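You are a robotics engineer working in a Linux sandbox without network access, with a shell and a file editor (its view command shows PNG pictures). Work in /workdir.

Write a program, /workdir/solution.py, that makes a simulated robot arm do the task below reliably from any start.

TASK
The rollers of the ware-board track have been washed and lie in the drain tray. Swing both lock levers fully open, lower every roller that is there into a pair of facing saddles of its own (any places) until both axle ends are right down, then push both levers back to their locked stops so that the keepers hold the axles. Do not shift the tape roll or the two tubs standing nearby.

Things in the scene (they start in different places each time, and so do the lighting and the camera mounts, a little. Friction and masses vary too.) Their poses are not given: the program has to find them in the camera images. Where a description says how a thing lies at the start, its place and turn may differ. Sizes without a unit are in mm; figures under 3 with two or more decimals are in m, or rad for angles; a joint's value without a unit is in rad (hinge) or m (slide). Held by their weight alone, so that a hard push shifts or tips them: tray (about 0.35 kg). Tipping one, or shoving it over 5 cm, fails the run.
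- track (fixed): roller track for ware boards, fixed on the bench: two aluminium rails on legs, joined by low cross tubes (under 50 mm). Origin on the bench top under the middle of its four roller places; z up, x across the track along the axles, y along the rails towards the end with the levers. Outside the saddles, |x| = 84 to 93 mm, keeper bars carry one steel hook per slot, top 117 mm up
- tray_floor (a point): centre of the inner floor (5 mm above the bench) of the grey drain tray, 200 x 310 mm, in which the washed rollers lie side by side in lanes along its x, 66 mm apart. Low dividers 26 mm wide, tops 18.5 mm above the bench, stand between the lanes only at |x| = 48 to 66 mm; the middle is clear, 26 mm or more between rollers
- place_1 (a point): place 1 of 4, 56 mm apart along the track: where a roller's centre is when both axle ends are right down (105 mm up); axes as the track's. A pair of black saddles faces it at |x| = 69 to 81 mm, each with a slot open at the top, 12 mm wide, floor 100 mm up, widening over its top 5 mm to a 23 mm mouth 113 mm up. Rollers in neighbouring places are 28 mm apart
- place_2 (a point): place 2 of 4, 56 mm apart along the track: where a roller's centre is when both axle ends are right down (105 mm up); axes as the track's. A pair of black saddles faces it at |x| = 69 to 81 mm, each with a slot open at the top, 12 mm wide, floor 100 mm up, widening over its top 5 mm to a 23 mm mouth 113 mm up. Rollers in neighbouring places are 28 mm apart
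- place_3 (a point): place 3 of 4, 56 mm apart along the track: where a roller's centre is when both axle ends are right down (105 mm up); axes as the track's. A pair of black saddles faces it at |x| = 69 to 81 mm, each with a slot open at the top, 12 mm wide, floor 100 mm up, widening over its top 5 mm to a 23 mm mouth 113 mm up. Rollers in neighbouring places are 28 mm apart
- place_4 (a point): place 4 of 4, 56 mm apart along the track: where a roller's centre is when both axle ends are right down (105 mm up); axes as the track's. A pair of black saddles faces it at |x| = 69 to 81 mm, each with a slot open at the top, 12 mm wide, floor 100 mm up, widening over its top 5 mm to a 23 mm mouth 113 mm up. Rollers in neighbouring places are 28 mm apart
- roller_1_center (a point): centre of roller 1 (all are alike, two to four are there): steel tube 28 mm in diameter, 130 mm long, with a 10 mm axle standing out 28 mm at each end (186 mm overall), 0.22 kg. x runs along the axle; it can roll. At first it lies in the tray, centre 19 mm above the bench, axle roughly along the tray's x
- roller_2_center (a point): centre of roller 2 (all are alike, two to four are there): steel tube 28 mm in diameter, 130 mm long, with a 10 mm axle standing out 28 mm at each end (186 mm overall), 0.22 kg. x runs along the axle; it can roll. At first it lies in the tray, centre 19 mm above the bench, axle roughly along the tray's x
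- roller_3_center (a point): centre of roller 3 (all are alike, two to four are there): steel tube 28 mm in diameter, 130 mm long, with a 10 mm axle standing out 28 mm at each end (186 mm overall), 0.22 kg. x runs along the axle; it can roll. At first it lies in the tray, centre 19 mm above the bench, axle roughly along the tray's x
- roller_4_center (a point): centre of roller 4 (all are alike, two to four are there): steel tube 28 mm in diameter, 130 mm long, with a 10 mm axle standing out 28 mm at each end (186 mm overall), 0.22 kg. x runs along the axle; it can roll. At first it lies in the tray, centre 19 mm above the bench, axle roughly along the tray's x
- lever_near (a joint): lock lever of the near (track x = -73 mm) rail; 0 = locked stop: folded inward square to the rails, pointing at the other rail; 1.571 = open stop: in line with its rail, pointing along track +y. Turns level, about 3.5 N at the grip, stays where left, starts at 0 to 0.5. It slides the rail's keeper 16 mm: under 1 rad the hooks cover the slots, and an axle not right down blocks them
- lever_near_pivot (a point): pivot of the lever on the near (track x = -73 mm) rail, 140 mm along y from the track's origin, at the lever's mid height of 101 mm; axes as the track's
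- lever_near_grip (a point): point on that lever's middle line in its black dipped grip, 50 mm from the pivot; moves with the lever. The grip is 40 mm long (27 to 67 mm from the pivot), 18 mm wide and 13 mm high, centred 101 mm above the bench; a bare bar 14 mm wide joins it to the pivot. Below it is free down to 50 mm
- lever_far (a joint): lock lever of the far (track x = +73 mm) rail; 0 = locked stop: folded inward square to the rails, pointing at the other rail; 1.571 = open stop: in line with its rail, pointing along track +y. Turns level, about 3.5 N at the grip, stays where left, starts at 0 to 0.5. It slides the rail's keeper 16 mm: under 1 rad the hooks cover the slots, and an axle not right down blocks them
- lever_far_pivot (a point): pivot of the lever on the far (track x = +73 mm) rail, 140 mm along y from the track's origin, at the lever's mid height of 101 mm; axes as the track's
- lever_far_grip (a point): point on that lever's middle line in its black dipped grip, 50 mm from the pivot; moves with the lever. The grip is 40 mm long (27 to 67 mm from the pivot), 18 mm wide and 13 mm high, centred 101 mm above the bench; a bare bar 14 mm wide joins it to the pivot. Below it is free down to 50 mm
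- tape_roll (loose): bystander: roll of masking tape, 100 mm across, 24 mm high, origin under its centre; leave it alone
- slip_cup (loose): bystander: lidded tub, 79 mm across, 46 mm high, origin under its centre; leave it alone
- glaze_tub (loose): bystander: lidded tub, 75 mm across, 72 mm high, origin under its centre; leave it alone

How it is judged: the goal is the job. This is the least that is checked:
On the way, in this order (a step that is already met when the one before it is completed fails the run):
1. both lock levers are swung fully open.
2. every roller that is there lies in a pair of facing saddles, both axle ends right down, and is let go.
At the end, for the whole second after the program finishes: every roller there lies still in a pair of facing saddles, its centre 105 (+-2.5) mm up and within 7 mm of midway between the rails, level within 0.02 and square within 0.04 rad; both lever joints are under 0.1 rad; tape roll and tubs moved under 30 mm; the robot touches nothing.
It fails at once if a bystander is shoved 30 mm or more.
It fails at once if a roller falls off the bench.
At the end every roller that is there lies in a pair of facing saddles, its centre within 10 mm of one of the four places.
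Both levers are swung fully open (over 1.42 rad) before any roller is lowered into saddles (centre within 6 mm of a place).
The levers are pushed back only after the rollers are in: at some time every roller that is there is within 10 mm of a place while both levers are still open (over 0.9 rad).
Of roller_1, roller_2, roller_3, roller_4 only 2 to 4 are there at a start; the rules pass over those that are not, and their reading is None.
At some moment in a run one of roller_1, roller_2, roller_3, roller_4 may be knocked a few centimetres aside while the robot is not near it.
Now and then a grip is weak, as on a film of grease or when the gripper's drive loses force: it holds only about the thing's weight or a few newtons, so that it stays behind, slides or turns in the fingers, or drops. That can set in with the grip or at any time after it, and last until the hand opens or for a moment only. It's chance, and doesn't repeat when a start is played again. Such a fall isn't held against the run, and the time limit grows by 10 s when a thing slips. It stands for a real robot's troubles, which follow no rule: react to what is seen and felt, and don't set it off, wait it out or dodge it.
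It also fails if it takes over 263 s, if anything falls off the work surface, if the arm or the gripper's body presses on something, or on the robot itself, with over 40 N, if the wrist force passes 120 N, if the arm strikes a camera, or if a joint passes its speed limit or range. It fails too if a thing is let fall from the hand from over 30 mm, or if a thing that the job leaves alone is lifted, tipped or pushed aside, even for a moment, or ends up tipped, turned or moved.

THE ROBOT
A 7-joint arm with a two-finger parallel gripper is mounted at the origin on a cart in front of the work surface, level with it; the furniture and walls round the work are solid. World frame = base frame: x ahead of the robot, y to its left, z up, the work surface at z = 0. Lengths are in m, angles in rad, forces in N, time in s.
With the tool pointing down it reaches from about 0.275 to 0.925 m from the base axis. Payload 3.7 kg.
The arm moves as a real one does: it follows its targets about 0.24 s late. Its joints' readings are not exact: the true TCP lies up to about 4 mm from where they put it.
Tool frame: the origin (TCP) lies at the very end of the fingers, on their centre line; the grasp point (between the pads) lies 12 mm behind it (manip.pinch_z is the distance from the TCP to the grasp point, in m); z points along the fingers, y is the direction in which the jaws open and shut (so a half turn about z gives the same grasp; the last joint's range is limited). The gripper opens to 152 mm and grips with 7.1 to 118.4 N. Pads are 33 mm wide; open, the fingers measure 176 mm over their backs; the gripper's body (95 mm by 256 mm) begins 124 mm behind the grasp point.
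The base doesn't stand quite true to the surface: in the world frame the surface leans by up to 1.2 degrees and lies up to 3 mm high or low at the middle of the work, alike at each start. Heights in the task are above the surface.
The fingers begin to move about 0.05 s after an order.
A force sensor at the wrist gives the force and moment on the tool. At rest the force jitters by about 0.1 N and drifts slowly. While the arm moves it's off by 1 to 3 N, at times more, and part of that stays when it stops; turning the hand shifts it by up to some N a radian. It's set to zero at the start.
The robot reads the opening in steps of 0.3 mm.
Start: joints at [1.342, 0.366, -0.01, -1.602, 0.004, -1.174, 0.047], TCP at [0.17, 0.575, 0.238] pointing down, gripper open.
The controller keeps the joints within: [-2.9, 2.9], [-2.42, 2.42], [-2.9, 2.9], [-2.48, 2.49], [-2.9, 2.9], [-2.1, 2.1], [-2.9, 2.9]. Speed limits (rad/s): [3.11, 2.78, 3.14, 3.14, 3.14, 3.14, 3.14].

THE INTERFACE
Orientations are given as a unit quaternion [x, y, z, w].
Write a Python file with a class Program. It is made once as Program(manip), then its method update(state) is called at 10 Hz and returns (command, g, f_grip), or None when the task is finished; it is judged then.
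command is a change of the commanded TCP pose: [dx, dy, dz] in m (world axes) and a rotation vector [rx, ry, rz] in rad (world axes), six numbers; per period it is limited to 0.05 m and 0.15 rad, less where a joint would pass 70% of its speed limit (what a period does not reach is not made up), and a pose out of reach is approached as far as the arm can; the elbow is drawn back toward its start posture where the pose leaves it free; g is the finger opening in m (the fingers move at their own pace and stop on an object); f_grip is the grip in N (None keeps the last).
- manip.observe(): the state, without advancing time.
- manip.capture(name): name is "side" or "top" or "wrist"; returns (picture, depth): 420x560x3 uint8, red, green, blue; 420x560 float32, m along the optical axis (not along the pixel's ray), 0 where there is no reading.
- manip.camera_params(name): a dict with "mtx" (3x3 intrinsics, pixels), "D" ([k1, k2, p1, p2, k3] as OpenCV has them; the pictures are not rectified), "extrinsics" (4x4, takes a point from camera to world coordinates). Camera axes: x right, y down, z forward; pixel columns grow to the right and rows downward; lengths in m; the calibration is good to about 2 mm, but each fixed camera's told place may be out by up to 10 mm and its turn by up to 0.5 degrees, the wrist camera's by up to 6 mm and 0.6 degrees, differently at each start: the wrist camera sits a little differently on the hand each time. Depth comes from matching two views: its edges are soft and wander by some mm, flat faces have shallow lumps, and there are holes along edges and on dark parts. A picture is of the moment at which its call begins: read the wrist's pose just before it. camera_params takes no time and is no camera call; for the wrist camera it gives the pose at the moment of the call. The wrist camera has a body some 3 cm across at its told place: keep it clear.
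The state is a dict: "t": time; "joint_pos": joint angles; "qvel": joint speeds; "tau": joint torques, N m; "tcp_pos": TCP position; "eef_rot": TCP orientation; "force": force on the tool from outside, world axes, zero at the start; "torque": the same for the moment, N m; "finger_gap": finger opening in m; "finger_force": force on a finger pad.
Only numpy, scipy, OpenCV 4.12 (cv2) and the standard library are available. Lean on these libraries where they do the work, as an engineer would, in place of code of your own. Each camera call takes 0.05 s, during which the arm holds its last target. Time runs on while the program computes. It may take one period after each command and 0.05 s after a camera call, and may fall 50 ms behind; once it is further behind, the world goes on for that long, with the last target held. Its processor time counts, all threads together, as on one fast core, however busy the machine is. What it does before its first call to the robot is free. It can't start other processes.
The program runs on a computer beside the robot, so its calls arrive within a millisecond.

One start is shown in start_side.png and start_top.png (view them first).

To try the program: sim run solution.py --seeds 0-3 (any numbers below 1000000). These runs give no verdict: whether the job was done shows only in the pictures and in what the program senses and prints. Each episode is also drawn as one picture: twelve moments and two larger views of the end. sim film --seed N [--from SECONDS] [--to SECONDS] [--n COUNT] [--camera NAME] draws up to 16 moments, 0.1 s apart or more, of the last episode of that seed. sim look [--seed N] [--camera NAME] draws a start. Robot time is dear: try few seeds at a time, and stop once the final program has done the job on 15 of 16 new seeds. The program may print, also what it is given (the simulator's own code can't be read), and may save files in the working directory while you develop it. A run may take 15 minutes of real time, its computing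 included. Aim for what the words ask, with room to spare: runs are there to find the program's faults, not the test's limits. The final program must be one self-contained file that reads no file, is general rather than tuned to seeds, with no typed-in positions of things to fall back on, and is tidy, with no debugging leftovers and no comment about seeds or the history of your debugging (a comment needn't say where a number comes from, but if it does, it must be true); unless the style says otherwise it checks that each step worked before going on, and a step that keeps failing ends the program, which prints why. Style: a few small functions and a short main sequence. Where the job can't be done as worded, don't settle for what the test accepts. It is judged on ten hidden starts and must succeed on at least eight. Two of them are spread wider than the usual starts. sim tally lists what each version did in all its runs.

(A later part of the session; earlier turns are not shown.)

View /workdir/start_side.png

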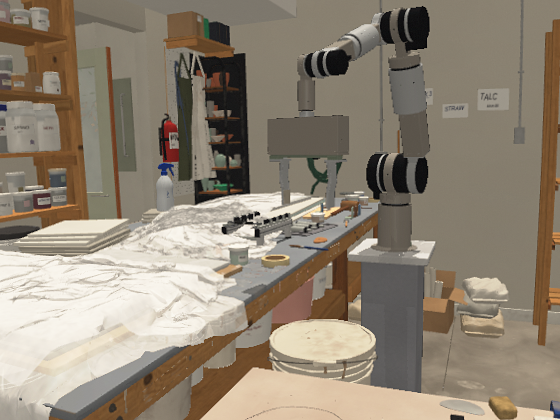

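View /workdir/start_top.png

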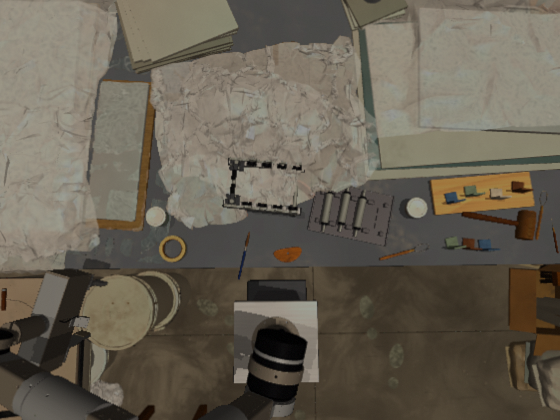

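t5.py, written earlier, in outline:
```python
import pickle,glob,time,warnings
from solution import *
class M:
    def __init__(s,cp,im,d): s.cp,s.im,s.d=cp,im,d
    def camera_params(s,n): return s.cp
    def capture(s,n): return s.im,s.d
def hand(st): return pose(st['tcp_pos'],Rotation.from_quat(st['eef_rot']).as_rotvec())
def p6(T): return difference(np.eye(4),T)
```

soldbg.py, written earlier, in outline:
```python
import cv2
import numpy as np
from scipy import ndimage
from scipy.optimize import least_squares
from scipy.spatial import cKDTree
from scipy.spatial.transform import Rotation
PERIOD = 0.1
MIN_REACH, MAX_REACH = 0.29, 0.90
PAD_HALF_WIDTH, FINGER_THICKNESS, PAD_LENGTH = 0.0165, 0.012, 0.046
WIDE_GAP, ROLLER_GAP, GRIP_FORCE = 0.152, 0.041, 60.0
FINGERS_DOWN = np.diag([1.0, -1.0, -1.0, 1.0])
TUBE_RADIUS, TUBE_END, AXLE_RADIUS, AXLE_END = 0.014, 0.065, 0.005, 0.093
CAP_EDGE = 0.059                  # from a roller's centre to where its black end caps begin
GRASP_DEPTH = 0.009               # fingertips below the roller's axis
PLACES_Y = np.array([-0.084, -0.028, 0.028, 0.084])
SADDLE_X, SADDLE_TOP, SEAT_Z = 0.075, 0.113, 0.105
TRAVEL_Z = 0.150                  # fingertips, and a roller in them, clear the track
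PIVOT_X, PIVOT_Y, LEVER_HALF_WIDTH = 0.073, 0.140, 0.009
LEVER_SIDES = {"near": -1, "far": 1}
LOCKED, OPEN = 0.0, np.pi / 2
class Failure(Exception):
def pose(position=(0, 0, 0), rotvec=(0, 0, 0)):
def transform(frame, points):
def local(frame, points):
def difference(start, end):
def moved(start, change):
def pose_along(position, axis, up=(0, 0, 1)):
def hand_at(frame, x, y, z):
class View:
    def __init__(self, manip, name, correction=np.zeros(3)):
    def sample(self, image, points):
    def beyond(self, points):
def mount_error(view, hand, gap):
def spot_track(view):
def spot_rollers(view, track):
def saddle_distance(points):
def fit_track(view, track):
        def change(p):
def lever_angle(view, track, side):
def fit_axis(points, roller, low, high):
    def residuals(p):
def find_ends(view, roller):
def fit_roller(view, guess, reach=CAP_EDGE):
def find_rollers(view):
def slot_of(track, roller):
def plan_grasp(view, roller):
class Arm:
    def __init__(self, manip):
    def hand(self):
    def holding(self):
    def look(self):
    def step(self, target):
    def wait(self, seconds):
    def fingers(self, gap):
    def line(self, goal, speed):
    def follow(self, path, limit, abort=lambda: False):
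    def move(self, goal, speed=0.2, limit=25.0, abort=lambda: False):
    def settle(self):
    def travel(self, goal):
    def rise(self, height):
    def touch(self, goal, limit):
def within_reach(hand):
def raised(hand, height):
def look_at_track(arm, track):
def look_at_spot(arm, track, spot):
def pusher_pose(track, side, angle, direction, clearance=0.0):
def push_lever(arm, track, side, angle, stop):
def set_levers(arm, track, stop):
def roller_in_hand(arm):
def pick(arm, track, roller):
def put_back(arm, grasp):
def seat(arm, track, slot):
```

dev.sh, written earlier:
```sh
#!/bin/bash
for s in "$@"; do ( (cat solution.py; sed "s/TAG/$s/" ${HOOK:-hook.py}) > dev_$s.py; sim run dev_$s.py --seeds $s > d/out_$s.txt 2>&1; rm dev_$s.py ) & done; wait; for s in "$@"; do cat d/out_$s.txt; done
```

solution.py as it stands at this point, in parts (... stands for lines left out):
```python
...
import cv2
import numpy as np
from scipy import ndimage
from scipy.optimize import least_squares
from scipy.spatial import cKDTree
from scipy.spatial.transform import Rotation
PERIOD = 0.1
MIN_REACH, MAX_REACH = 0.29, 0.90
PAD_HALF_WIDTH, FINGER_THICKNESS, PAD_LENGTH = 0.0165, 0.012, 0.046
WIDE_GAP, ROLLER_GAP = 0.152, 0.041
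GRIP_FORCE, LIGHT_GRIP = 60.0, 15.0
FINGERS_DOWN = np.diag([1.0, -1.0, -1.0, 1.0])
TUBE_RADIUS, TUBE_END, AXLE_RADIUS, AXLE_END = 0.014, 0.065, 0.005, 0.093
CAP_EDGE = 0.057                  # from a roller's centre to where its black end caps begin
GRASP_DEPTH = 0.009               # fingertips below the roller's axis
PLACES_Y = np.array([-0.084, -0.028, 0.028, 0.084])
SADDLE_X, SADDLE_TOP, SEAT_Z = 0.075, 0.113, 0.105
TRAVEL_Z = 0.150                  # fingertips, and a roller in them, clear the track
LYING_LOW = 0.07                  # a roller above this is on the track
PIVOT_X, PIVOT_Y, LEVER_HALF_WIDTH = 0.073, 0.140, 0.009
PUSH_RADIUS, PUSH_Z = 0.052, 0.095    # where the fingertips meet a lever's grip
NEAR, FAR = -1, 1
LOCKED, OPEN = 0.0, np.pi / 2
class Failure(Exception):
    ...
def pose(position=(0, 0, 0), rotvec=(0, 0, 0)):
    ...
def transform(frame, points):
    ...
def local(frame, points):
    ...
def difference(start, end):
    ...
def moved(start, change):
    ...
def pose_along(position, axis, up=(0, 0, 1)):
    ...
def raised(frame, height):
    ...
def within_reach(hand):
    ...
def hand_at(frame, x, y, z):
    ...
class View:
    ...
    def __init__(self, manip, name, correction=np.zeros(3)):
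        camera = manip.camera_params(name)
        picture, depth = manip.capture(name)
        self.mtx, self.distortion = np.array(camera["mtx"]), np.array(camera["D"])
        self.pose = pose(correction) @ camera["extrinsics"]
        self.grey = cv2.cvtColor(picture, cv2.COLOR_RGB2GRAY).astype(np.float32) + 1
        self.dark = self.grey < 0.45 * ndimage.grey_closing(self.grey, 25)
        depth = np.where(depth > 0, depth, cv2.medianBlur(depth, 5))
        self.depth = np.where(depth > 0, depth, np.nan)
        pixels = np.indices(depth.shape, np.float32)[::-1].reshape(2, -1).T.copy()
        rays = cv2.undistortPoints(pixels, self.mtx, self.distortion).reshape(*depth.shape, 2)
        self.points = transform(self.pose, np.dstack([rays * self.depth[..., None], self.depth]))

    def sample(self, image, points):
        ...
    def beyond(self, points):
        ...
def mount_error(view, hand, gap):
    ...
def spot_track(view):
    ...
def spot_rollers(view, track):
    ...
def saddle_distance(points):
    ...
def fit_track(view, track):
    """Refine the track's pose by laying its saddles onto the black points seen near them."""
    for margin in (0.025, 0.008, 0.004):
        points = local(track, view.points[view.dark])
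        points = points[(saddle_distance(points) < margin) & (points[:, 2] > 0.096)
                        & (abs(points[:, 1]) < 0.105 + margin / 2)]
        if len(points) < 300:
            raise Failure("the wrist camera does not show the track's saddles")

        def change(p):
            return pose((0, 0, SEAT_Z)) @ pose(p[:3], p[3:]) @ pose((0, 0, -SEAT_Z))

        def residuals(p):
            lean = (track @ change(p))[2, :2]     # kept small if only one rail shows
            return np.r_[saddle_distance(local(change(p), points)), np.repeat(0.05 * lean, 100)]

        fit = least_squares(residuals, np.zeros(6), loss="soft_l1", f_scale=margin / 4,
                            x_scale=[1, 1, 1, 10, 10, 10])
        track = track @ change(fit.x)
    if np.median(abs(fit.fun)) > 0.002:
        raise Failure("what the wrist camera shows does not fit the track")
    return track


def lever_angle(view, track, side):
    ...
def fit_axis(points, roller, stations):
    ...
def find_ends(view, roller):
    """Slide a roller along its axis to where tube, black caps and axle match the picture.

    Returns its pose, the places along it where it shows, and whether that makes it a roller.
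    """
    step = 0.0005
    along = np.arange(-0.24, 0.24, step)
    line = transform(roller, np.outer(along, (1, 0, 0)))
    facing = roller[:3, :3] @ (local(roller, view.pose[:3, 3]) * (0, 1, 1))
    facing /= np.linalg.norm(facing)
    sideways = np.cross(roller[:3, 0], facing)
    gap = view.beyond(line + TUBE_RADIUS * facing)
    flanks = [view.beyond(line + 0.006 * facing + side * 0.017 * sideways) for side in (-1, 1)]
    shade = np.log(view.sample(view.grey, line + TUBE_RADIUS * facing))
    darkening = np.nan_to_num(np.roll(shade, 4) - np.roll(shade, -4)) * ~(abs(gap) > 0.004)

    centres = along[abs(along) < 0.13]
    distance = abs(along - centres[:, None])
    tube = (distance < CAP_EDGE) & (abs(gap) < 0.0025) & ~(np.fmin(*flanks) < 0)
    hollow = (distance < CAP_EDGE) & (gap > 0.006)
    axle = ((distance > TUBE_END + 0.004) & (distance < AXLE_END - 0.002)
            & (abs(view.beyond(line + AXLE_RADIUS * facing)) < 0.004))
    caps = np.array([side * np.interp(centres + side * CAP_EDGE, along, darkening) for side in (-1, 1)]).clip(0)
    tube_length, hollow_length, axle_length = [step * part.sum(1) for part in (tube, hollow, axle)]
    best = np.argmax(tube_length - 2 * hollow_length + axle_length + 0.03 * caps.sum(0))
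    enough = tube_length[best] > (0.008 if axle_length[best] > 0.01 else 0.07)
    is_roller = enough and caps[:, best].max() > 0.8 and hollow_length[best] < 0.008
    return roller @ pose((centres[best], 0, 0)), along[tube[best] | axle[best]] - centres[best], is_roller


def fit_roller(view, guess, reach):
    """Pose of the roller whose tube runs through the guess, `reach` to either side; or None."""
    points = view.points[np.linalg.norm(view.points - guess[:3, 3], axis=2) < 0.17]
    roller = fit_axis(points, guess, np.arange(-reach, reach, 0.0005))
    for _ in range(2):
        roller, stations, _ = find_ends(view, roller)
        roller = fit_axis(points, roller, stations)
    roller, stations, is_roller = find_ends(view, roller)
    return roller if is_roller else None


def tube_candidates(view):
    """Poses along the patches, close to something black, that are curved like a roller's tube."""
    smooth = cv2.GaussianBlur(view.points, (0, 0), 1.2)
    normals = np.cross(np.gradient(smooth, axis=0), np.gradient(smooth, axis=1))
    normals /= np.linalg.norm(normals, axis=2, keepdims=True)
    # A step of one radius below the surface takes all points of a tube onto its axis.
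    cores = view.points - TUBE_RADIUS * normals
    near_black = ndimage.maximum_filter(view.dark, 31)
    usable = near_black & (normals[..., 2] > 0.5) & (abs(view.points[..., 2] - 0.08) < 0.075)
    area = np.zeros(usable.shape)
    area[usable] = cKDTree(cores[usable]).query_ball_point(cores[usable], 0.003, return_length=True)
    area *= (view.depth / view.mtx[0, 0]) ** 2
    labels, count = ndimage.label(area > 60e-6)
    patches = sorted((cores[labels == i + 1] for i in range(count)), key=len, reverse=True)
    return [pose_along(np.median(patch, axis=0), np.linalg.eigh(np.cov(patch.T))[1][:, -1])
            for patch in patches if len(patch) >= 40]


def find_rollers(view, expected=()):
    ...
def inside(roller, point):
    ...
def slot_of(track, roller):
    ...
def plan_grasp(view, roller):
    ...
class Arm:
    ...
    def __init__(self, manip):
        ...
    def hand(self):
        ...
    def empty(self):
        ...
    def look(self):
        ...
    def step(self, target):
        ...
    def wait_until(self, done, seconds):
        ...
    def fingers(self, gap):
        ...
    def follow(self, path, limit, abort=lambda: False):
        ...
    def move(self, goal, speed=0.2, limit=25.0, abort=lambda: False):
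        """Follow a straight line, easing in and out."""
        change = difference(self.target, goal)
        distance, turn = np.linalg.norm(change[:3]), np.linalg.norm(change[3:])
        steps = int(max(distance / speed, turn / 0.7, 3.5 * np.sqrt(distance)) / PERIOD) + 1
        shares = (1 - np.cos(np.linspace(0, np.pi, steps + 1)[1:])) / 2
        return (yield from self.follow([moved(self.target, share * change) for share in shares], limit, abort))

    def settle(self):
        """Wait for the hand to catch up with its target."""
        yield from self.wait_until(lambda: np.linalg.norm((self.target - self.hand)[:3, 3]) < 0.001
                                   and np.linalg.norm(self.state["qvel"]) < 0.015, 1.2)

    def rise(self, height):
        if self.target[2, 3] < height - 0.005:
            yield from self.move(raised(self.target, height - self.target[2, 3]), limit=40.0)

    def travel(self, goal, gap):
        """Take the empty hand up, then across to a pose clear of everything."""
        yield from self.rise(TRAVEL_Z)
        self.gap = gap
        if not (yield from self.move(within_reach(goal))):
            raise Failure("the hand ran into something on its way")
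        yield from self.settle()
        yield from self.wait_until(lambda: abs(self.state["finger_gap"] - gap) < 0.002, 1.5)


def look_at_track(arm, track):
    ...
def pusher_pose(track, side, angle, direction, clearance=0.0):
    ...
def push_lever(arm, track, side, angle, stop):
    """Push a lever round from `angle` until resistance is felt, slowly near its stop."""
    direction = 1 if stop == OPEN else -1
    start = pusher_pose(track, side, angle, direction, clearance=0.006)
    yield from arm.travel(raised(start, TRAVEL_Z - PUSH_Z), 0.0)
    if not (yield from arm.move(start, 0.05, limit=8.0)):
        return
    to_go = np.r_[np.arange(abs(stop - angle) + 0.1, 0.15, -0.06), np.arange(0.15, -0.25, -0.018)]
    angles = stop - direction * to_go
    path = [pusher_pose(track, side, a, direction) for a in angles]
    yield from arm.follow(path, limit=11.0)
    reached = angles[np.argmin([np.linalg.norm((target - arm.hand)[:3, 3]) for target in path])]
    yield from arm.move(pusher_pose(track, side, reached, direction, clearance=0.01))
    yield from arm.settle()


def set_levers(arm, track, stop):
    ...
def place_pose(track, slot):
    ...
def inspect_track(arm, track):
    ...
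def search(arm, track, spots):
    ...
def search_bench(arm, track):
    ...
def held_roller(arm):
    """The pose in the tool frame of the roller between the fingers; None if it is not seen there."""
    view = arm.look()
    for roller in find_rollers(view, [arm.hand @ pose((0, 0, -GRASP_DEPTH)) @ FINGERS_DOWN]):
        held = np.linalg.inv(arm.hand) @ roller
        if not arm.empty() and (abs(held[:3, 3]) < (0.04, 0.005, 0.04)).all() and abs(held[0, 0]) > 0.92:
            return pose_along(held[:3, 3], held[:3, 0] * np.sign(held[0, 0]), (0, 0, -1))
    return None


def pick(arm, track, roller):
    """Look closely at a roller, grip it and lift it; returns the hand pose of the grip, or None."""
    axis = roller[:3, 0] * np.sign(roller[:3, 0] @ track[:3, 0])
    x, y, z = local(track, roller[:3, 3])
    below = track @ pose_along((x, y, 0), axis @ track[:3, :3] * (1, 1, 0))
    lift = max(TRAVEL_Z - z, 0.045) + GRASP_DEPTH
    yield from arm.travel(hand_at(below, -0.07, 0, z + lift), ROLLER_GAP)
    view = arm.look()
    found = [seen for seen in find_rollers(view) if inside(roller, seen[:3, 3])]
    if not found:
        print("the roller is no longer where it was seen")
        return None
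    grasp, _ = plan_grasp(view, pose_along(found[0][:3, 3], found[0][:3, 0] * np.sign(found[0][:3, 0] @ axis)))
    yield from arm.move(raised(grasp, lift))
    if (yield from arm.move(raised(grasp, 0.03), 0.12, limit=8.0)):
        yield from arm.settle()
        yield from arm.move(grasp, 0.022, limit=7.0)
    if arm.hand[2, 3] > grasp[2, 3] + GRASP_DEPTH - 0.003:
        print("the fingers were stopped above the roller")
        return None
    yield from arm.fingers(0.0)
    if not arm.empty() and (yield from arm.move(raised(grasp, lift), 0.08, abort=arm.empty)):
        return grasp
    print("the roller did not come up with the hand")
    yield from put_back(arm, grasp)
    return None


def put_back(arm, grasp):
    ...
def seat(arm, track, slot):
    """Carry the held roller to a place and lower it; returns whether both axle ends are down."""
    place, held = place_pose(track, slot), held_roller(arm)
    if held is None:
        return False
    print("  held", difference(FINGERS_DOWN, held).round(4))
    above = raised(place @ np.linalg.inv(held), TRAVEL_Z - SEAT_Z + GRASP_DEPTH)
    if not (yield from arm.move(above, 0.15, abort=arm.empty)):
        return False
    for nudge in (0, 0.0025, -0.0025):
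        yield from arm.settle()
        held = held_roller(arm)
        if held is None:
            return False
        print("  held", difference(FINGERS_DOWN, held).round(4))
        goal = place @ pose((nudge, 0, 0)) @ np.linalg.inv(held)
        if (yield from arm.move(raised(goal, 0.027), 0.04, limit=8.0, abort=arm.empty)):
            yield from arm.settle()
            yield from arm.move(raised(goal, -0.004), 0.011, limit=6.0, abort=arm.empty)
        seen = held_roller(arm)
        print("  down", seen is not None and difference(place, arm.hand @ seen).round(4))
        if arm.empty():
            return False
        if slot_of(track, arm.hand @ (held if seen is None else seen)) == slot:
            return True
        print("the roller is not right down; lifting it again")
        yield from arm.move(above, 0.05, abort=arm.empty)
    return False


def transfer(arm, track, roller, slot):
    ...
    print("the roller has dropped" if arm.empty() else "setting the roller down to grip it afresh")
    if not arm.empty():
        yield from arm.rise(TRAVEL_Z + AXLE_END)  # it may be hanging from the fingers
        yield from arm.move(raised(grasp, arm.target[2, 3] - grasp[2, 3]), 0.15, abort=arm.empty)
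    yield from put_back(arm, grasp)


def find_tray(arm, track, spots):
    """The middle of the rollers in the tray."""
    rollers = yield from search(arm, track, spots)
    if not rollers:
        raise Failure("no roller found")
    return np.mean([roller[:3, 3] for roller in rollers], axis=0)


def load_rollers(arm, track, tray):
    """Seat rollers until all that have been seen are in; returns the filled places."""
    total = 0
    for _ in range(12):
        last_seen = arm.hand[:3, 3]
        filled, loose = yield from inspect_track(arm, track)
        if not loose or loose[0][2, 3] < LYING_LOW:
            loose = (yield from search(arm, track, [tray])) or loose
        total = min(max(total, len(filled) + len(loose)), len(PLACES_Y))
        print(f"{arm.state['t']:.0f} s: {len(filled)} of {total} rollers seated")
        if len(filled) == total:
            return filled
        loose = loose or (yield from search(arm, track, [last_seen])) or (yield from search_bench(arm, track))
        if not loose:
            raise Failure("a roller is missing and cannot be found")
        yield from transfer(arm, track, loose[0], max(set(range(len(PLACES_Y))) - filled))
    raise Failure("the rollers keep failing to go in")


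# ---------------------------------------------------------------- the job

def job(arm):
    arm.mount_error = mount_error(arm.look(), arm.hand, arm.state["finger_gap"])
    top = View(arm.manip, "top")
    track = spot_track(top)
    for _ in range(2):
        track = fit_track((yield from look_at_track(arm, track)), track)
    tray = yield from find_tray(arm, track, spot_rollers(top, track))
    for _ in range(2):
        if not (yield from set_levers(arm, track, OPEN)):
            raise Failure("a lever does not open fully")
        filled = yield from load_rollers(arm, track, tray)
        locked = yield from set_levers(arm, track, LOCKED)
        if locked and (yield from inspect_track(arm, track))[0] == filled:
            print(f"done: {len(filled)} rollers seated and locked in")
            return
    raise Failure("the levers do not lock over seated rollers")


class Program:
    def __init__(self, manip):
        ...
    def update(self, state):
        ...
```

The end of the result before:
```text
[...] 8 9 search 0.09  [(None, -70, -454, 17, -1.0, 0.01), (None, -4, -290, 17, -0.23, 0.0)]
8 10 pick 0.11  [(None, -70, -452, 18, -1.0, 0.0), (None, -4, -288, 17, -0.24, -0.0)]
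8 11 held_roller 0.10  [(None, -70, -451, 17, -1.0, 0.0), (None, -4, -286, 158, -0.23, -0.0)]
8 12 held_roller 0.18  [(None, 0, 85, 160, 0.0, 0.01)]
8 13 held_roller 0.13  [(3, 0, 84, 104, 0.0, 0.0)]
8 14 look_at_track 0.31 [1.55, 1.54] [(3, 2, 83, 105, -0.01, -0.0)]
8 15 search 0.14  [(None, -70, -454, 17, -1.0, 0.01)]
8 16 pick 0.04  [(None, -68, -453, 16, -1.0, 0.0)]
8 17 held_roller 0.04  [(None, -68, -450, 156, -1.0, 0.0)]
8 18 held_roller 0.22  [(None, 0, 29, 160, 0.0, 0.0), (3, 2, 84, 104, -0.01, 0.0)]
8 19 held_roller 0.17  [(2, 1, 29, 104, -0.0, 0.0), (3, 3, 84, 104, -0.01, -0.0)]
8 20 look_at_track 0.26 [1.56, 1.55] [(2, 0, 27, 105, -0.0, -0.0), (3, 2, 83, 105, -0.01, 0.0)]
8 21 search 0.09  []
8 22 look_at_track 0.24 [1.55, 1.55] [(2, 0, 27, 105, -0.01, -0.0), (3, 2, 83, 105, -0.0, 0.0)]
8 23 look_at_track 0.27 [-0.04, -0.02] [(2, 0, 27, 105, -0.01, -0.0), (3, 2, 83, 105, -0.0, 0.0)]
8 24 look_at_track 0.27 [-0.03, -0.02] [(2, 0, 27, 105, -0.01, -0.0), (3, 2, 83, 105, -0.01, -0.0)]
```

```bash
cd /workdir; cat > dbg.py <<'E'
import sys
from t5 import *
import solution
caps,log,e,V=load(sys.argv[1])
fe=solution.find_ends
I=[]
for i in map(int,sys.argv[2:]):
    v=V(i); im=cv2.resize(caps[i][3][:300,:,::-1],None,fx=2,fy=2,interpolation=cv2.INTER_CUBIC)
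    def px(P): return (cv2.projectPoints(local(v.pose,P),np.zeros(3),np.zeros(3),v.mtx,v.distortion)[0][:,0]*2+.5).astype(int)
    im[cv2.resize(v.dark[:300].astype(np.uint8),None,fx=2,fy=2,interpolation=0)>0]=(255,0,0)
    for g in tube_candidates(v):
        a,b=px(transform(g,[(-.015,0,0),(.015,0,0)])); cv2.line(im,a,b,(0,0,255),2)
    for r in find_rollers(v):
        a,b=px(transform(r,[(-.093,0,0),(.093,0,0)])); cv2.line(im,a,b,(0,200,0),1)
    I.append(im)
cv2.imwrite('m.png',np.vstack(I))
E
python3 dbg.py 190 4 5 6
```

View /workdir/m.png

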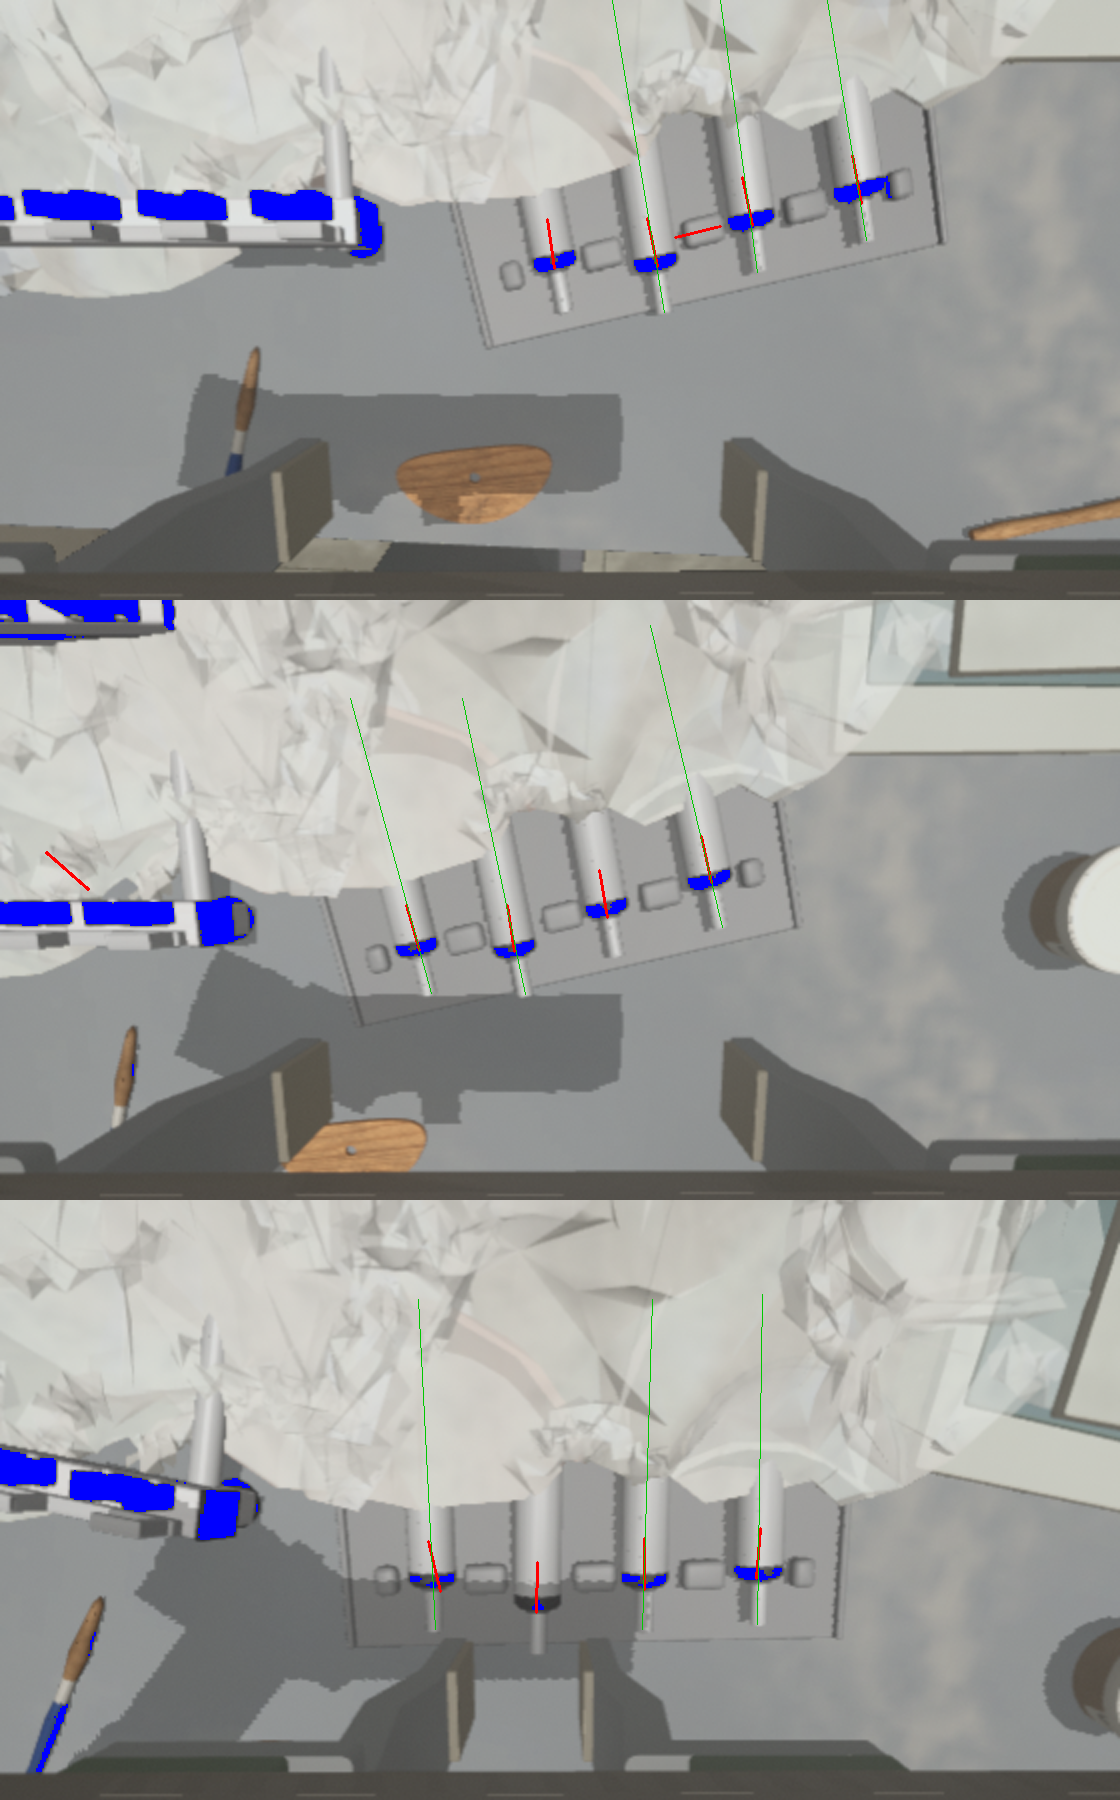

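```bash
cd /workdir; sed 's/^    return roller @ pose((centres\[best\]/    print("   ",(roller[:3,3]*1000).round(),roller[:3,0].round(2),caps[:,best].round(2),(np.array([centres[best],tube_length[best],axle_length[best],hollow_length[best]])*1000).round(),is_roller)\n&/; s/^    points = view.points\[np.linalg.norm/    print("guess",guess[:3,0].round(2))\n&/' solution.py > soldbg.py; python3 -c "
from t5 import *
import soldbg
caps,log,e,V=load(190)
for i in (4,5,6): print('view',i); soldbg.find_rollers(V(i))
"
```

```text
view 4
guess [-0.96 -0.27  0.02]
    [ 501. -160.   20.] [-0.96 -0.26 -0.05] [0.   0.89] [-49.  56.  22.   0.] True
    [ 548. -148.   20.] [-0.97 -0.25 -0.01] [0.  0.9] [ 1. 56. 22.  0.] True
    [ 548. -148.   20.] [-0.97 -0.24 -0.01] [0.  0.9] [ 0. 56. 22.  0.] True
guess [-0.95 -0.3   0.02]
    [ 528. -218.   18.] [-0.95 -0.3  -0.01] [0.   1.09] [-49.  54.  22.   0.] True
    [ 576. -206.   19.] [-0.97 -0.24 -0.01] [0.   1.12] [ 0. 52. 22.  0.] True
    [ 576. -206.   19.] [-0.97 -0.24 -0.01] [0.   1.12] [ 0. 52. 22.  0.] True
guess [-0.98 -0.19  0.02]
    [497. -96.  21.] [-0.98 -0.21 -0.03] [0.   0.83] [-50.  38.  22.   0.] True
    [546. -83.  22.] [-0.97 -0.26 -0.01] [0.   0.79] [ 1. 40. 22.  0.] False
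    [545. -83.  22.] [-0.96 -0.26 -0.01] [0.   0.79] [ 0. 40. 22.  0.] False
guess [-0.95 -0.3   0.05]
    [ 544. -285.   17.] [-0.95 -0.3  -0.04] [0.  1.3] [-56.  40.  22.   0.] True
    [ 598. -267.   18.] [-0.95 -0.3  -0.01] [0.   1.31] [ 1. 40. 22.  0.] True
    [ 597. -268.   18.] [-0.96 -0.3  -0.01] [0.   1.31] [ 0. 40. 22.  0.] True
guess [-0.28  0.96  0.03]
    [ 510. -191.    5.] [-0.23  0.97 -0.01] [0.   0.98] [25. 46. 10. 14.] False
    [ 503. -167.    5.] [-0.25  0.97  0.01] [0.   0.96] [ 1. 47. 12. 16.] False
    [ 503. -166.    5.] [-0.25  0.97  0.01] [0.   0.92] [ 1. 47. 12. 16.] False
view 5
guess [-0.95 -0.3  -0.  ]
    [ 550. -284.   17.] [-0.95 -0.31 -0.02] [0.   0.89] [-48.  42.  22.   0.] True
    [ 596. -268.   18.] [-0.94 -0.33 -0.01] [0.   0.88] [ 0. 42. 22.  0.] True
    [ 596. -268.   18.] [-0.95 -0.33 -0.01] [0.   0.88] [ 0. 42. 22.  0.] True
guess [-0.96 -0.29 -0.01]
    [498. -97.  20.] [-0.96 -0.26 -0.03] [0.   0.94] [-48.  40.  22.   0.] True
    [544. -84.  22.] [-0.96 -0.27 -0.02] [0.   0.95] [ 0. 40. 22.  0.] True
    [544. -84.  22.] [-0.96 -0.27 -0.02] [0.   0.95] [ 0. 40. 22.  0.] True
guess [-0.97 -0.22  0.03]
    [ 526. -220.   18.] [-0.97 -0.25 -0.02] [0.   0.78] [-52.  52.  22.   0.] False
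    [ 576. -206.   19.] [-0.97 -0.25 -0.02] [0.   0.78] [ 0. 52. 22.  0.] False
    [ 576. -206.   19.] [-0.97 -0.25 -0.02] [0.   0.78] [ 0. 52. 22.  0.] False
guess [-0.98 -0.18 -0.01]
    [ 500. -160.   19.] [-0.98 -0.2  -0.06] [0.   0.81] [-49.  52.  22.   0.] True
    [ 548. -149.   20.] [-0.97 -0.24 -0.01] [0.   0.81] [ 1. 56. 22.  0.] True
    [ 548. -149.   20.] [-0.97 -0.25 -0.01] [0.   0.81] [ 0. 56. 22.  0.] True
guess [-0.74 -0.44 -0.51]
    [524. 126.  20.] [-0.76 -0.46 -0.46] [0.31 0.  ] [122.   0.   0.   0.] False
    [431.  70. -37.] [-0.76 -0.46 -0.46] [0.31 0.  ] [0. 0. 0. 0.] False
    [431.  70. -37.] [-0.76 -0.46 -0.46] [0.31 0.  ] [0. 0. 0. 0.] False
view 6
guess [-0.98 -0.21  0.05]
    [ 548. -283.   17.] [-0.97 -0.24 -0.  ] [0.   0.92] [-50.  40.  22.   0.] True
    [ 596. -269.   17.] [-0.96 -0.29 -0.  ] [0.  0.9] [ 0. 40. 22.  0.] True
    [ 596. -269.   16.] [-0.96 -0.29  0.  ] [0.  0.9] [ 0. 40. 22.  0.] True
guess [-0.96 -0.27  0.02]
    [ 525. -220.   18.] [-0.97 -0.26 -0.01] [0.   0.87] [-53.  50.  22.   0.] True
    [ 576. -207.   18.] [-0.97 -0.25 -0.  ] [0.   0.87] [ 0. 50. 22.  0.] True
    [ 576. -207.   18.] [-0.97 -0.25 -0.  ] [0.   0.87] [ 0. 50. 22.  0.] True
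guess [-0.91 -0.42 -0.01]
    [492. -99.  20.] [-0.95 -0.31 -0.  ] [0.   0.96] [-54.  40.  22.   0.] True
    [544. -84.  21.] [-0.97 -0.26 -0.01] [0.   0.96] [-0. 40. 22.  0.] True
    [545. -84.  21.] [-0.96 -0.26 -0.01] [0.   0.96] [ 0. 40. 22.  0.] True
guess [-0.98 -0.21  0.04]
    [ 495. -162.   19.] [-0.98 -0.21 -0.02] [0.   0.72] [-53.  54.  22.   0.] False
    [ 547. -149.   19.] [-0.97 -0.24 -0.02] [0.   0.73] [ 0. 55. 22.  0.] False
    [ 547. -149.   20.] [-0.97 -0.24 -0.02] [0.   0.73] [ 0. 55. 22.  0.] False
```

```bash
cd /workdir; python3 - <<'E'
s=open('solution.py').read()
s=s.replace("self.dark = self.grey < 0.45 * ndimage.grey_closing(self.grey, 25)","self.shade = self.grey / ndimage.grey_closing(self.grey, 25)    # against its surroundings")
s=s.replace("view.points[view.dark]","view.points[view.shade < 0.45]").replace("ndimage.maximum_filter(view.dark, 31)","ndimage.minimum_filter(view.shade, 31) < 0.62")
s=s.replace("caps[:, best].max() > 0.8","caps[:, best].max() > 0.4")
s=s.replace("""    flanks = [view.beyond(line + 0.006 * facing + side * 0.017 * sideways) for side in (-1, 1)]
    shade = np.log(view.sample(view.grey, line + TUBE_RADIUS * facing))
    darkening = np.nan_to_num(np.roll(shade, 4) - np.roll(shade, -4)) * ~(abs(gap) > 0.004)
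""","""    round_here = abs(gap) < 0.0025
    for side in (sideways, -sideways):
        round_here &= ~(abs(view.beyond(line + TUBE_RADIUS * (0.8 * facing + 0.6 * side))) > 0.0025)
        round_here &= ~(view.beyond(line + 0.005 * facing + 0.017 * side) < 0)
    light = np.log(view.sample(view.grey, line + TUBE_RADIUS * facing))
    darkening = np.nan_to_num(np.roll(light, 4) - np.roll(light, -4)) * ~(abs(gap) > 0.004)
""").replace("(distance < CAP_EDGE) & (abs(gap) < 0.0025) & ~(np.fmin(*flanks) < 0)","(distance < CAP_EDGE) & round_here")
open('solution.py','w').write(s)
E
cat > reg2.py <<'E'
import sys
from t5 import *
import importlib
s=open('solution.py').read()
s=s.replace("    return roller @ pose((centres[best]","    global LAST; LAST=(round(caps[:,best].max(),2),*(np.array([tube_length[best],axle_length[best],hollow_length[best]])*1000).round())\n    return roller @ pose((centres[best]").replace("    return roller if is_roller","    LOG.append((is_roller,LAST,roller))\n    return roller if is_roller")+"\nLOG=[]\n"
open('soldbg.py','w').write(s); import soldbg
T=[]
for tag in sys.argv[1:]:
    caps,log,e,V=load(tag)
    tr=spot_track(V(1)); tr=fit_track(V(2),tr); tr=fit_track(V(3),tr); N=[]
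    for i,c in enumerate(caps):
        if i<2 or c[0]!='wrist': continue
        soldbg.LOG.clear(); v=V(i); t=time.time(); N.append(len(soldbg.find_rollers(v))); T.append(time.time()-t)
        for ok,L,r in soldbg.LOG:
            p=(local(tr,r[:3,3])*1000).round()
            usual=min(abs(p[2]-19),abs(p[2]-105),abs(p[2]-159))<6
            if (ok and (not usual or L[0]<.65 or L[1]<25)) or (not ok and L[0]>.25 and L[1]>4 and L[3]<12 and (L[2]>5 or L[1]>50)): print(tag,i,c[5],ok,np.array(L),p)
    print(tag,N)
print(np.mean(T),max(T))
E
python3 reg2.py 190 151 0 31 8
```

```text
190 [3, 3, 4, 4, 4]
151 17 held_roller False [ 0.27 23.   22.    0.  ] [-118. -903.   16.]
151 [0, 0, 0, 2, 0, 0, 0, 2, 2, 1, 0, 1, 1, 1, 1, 0, 1, 2, 2, 0, 2, 2, 2, 2, 2, 2, 2, 2, 0, 2, 2, 2, 2]
0 9 roller_in_hand False [ 1.53 62.    0.    0.  ] [  -5. -277.   21.]
0 9 roller_in_hand False [ 1.52 61.    0.    0.  ] [  -5. -277.   21.]
0 26 look_at_track False [ 0.33  8.   22.   10.  ] [ -48. -374.    9.]
0 [2, 2, 2, 2, 3, 3, 3, 1, 0, 1, 2, 2, 2, 1, 2, 2, 3, 1, 1, 0, 2, 3, 3, 0, 3, 3]
31 3 look_at_track False [ 0.76  6.   15.   10.  ] [-111. -345.    9.]
31 8 search False [ 0.29 11.   13.    0.  ] [  -1. -174.   44.]
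31 9 pick True [ 0.76 16.   22.    0.  ] [-129. -788.    6.]
31 10 held_roller False [ 0.7 10.   7.   0. ] [-130. -790.   12.]
31 [2, 2, 3, 2, 2, 2, 3, 4, 2, 0, 1, 3, 2, 2, 1, 1, 2, 3, 1, 1, 0, 2, 3, 3, 0, 3, 3, 3]
8 [1, 1, 0, 2, 1, 1, 1, 2, 2, 1, 0, 1, 1, 1, 1, 0, 1, 2, 2, 0, 2, 2, 2]
0.26509237496749216 0.5946872234344482
```

```bash
cd /workdir; python3 - <<'E'
s=open('solution.py').read()
def rep(a,b):
    global s
    assert a in s,a
    s=s.replace(a,b)
rep("""    usable = near_black & (normals[..., 2] > 0.5) & (abs(view.points[..., 2] - 0.08) < 0.075)
""","""    below_camera = np.linalg.norm(view.points[..., :2] - view.pose[:2, 3], axis=2) < 0.3
    usable = near_black & below_camera & (normals[..., 2] > 0.5) & (view.depth > 0.17) & (view.points[..., 2] > 0)
""")
rep('''    def settle(self):
        """Wait for the hand to catch up with its target."""
        yield from self.wait_until(lambda: np.linalg.norm((self.target - self.hand)[:3, 3]) < 0.001
                                   and np.linalg.norm(self.state["qvel"]) < 0.015, 1.2)
''','''    def settle(self, tolerance=0.0012):
        """Wait for the hand to catch up with its target."""
        yield from self.wait_until(lambda: np.linalg.norm((self.target - self.hand)[:3, 3]) < tolerance
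                                   and np.linalg.norm(self.state["qvel"]) < 0.02, 1.2)
''')
rep('''        yield from self.settle()
        yield from self.wait_until(lambda: abs(''','''        yield from self.settle(0.004)
        yield from self.wait_until(lambda: abs(''')
rep('''    yield from arm.move(pusher_pose(track, side, reached, direction, clearance=0.01))
    yield from arm.settle()''','''    yield from arm.move(pusher_pose(track, side, reached, direction, clearance=0.01))
    yield from arm.settle(0.004)''')
rep('''    for nudge in (0, 0.0025, -0.0025):
        yield from arm.settle()''','''    for nudge in (0, 0.0025, -0.0025):
        yield from arm.settle(0.004)''')
rep("(0.04, 0.005, 0.04)","(0.047, 0.005, 0.04)")
rep('''    if not found:
        print("the roller is no longer where it was seen")
        return None
    grasp, _ = plan_grasp(view, pose_along(found[0][:3, 3], found[0][:3, 0] * np.sign(found[0][:3, 0] @ axis)))
''','''    if not found and not view.beyond(transform(roller, [(0, 0, TUBE_RADIUS)]))[0] < 0:
        print("the roller is no longer where it was seen")
        return None
    roller = found[0] if found else roller        # covered up: feel for it where it was last seen
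    grasp, _ = plan_grasp(view, pose_along(roller[:3, 3], roller[:3, 0] * np.sign(roller[:3, 0] @ axis)))
''')
a=s.index("def find_tray"); b=s.index("# ---------------------------------------------------------------- the job")
s=s[:a]+'''def load_rollers(arm, track, in_tray):
    """Seat rollers until as many are in as have been seen; returns the filled places."""
    tray, total = np.mean([roller[:3, 3] for roller in in_tray], axis=0), len(in_tray)
    for _ in range(12):
        let_go_at = arm.hand[:3, 3]
        filled, loose = yield from inspect_track(arm, track)
        if not loose or loose[0][2, 3] < LYING_LOW:
            loose = (yield from search(arm, track, [tray])) or loose
        total = min(max(total, len(filled) + len(loose)), len(PLACES_Y))
        print(f"{arm.state['t']:.0f} s: {len(filled)} of {total} rollers seated")
        if len(filled) == total:
            return filled
        loose = (loose or in_tray or (yield from search(arm, track, [let_go_at]))
                 or (yield from search_bench(arm, track)))
        if not loose:
            raise Failure("a roller is missing and cannot be found")
        in_tray = [roller for roller in in_tray if not inside(roller, loose[0][:3, 3])]
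        yield from transfer(arm, track, loose[0], max(set(range(len(PLACES_Y))) - filled))
    raise Failure("the rollers keep failing to go in")


'''+s[b:]
rep("""    tray = yield from find_tray(arm, track, spot_rollers(top, track))
""","""    in_tray = yield from search(arm, track, spot_rollers(top, track))
    if not in_tray:
        raise Failure("no roller found")
""")
rep("load_rollers(arm, track, tray)","load_rollers(arm, track, in_tray)")
open('solution.py','w').write(s)
E
python3 reg2.py 190 151 0 31 8; ./dev.sh 190 23 106 11
```

```text
190 [2, 2, 4, 4, 4]
151 16 pick False [ 0.44 21.    7.    0.  ] [-118. -906.   18.]
151 [0, 0, 0, 2, 0, 0, 0, 2, 2, 2, 1, 1, 1, 1, 1, 1, 2, 2, 2, 0, 2, 2, 2, 2, 2, 2, 2, 2, 0, 2, 2, 2, 2]
0 9 roller_in_hand False [ 1.53 62.    0.    0.  ] [  -5. -277.   21.]
0 9 roller_in_hand False [ 1.52 61.    0.    0.  ] [  -5. -277.   21.]
0 [2, 2, 2, 2, 3, 3, 3, 2, 1, 1, 2, 2, 2, 1, 2, 2, 3, 1, 1, 1, 3, 3, 3, 0, 3, 3]
31 8 search False [ 0.29 11.   13.    0.  ] [  -1. -174.   44.]
31 [0, 0, 3, 0, 1, 0, 3, 3, 3, 1, 1, 2, 2, 2, 2, 2, 2, 3, 1, 1, 1, 3, 3, 3, 0, 3, 3, 3]
8 [1, 1, 0, 2, 1, 1, 1, 2, 2, 2, 1, 1, 1, 1, 1, 1, 2, 2, 2, 0, 2, 2, 2]
0.2757174180901569 0.5943577289581299
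seed 190: stopped at 72.63 s: the force at the wrist passed 120 N (72.63 s, 3.92 s of it while the program computed)
  peaks (forces smoothed over 0.04 s; joint_speed as a share of its limit): {'wrist_N': 124.91, 'joint_speed': 0.18}
  printed:
    levers at 0.40 and 0.27 rad
    levers at 1.56 and 1.55 rad
    39 s: 0 of 4 rollers seated
      held [ 0.0205 -0.0004 -0.0071  0.0001 -0.0097  0.0108]
      held [ 0.02   -0.0004 -0.0071  0.0001 -0.0107  0.0103]
      down [ 0.0007  0.0004 -0.0014 -0.0006 -0.0046  0.0049]
    63 s: 1 of 4 rollers seated
    the fingers were stopped above the roller
seed 190 drawn, picture: /workdir/pics/film_32_190.png
1 run
seed 23: ran (127.67 s, 5.87 s of it while the program computed)
  peaks (forces smoothed over 0.04 s; joint_speed as a share of its limit): {'wrist_N': 20.13, 'joint_speed': 0.39}
  printed:
    levers at 0.38 and 0.12 rad
    levers at 1.56 and 1.54 rad
    41 s: 0 of 2 rollers seated
      held [ 0.0005  0.0002 -0.0079 -0.      0.0035  0.0017]
      held [ 0.0005 -0.0001 -0.008  -0.      0.0031  0.007 ]
      down [ 0.0007  0.0003 -0.0006 -0.0008 -0.0001  0.0019]
    69 s: 1 of 2 rollers seated
      held [-0.009   0.0002 -0.0076  0.     -0.0012  0.0023]
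      held [-0.0105  0.0003 -0.0073  0.      0.0049 -0.0027]
      down [ 0.0017  0.0002 -0.0006 -0.0008  0.0008 -0.0013]
    99 s: 2 of 2 rollers seated
    levers at 1.55 and 1.54 rad
    levers at -0.04 and -0.02 rad
    done: 2 rollers seated and locked in
seed 23 drawn, picture: /workdir/pics/film_31_23.png
1 run
seed 106: ran (37.69 s, 1.24 s of it while the program computed)
  peaks (forces smoothed over 0.04 s; joint_speed as a share of its limit): {'wrist_N': 16.03, 'joint_speed': 0.2}
  printed:
    levers at 0.31 and 0.18 rad
    stopped: a lever's grip cannot be seen
seed 106 drawn, picture: /workdir/pics/film_29_106.png
1 run
seed 11: ran (158.62 s, 9.18 s of it while the program computed)
  peaks (forces smoothed over 0.04 s; joint_speed as a share of its limit): {'wrist_N': 19.52, 'joint_speed': 0.38}
  printed:
    levers at 0.09 and 0.38 rad
    levers at 1.56 and 1.54 rad
    44 s: 0 of 3 rollers seated
      held [-0.0015  0.0005 -0.0073 -0.     -0.0064 -0.0082]
      held [-0.001   0.0002 -0.0073 -0.     -0.0059 -0.0039]
      down [ 0.0013  0.0006 -0.0005 -0.0009 -0.0007 -0.0083]
    73 s: 1 of 3 rollers seated
      held [-0.001   0.0001 -0.0074  0.     -0.0041  0.0004]
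      held [-0.0005  0.0001 -0.0073 -0.     -0.0044 -0.0013]
      down [ 0.0002  0.0005 -0.0008 -0.0006  0.0015 -0.0036]
    102 s: 2 of 3 rollers seated
      held [-0.001   0.0006 -0.0071 -0.     -0.003  -0.0106]
      held [-0.0005  0.0002 -0.0071 -0.     -0.0038 -0.0023]
      down [ 0.0002  0.0004 -0.0012 -0.0003  0.0043 -0.0021]
    129 s: 3 of 3 rollers seated
    levers at 1.56 and 1.55 rad
    levers at -0.03 and -0.03 rad
    done: 3 rollers seated and locked in
seed 11 drawn, picture: /workdir/pics/film_30_11.png
1 run
```

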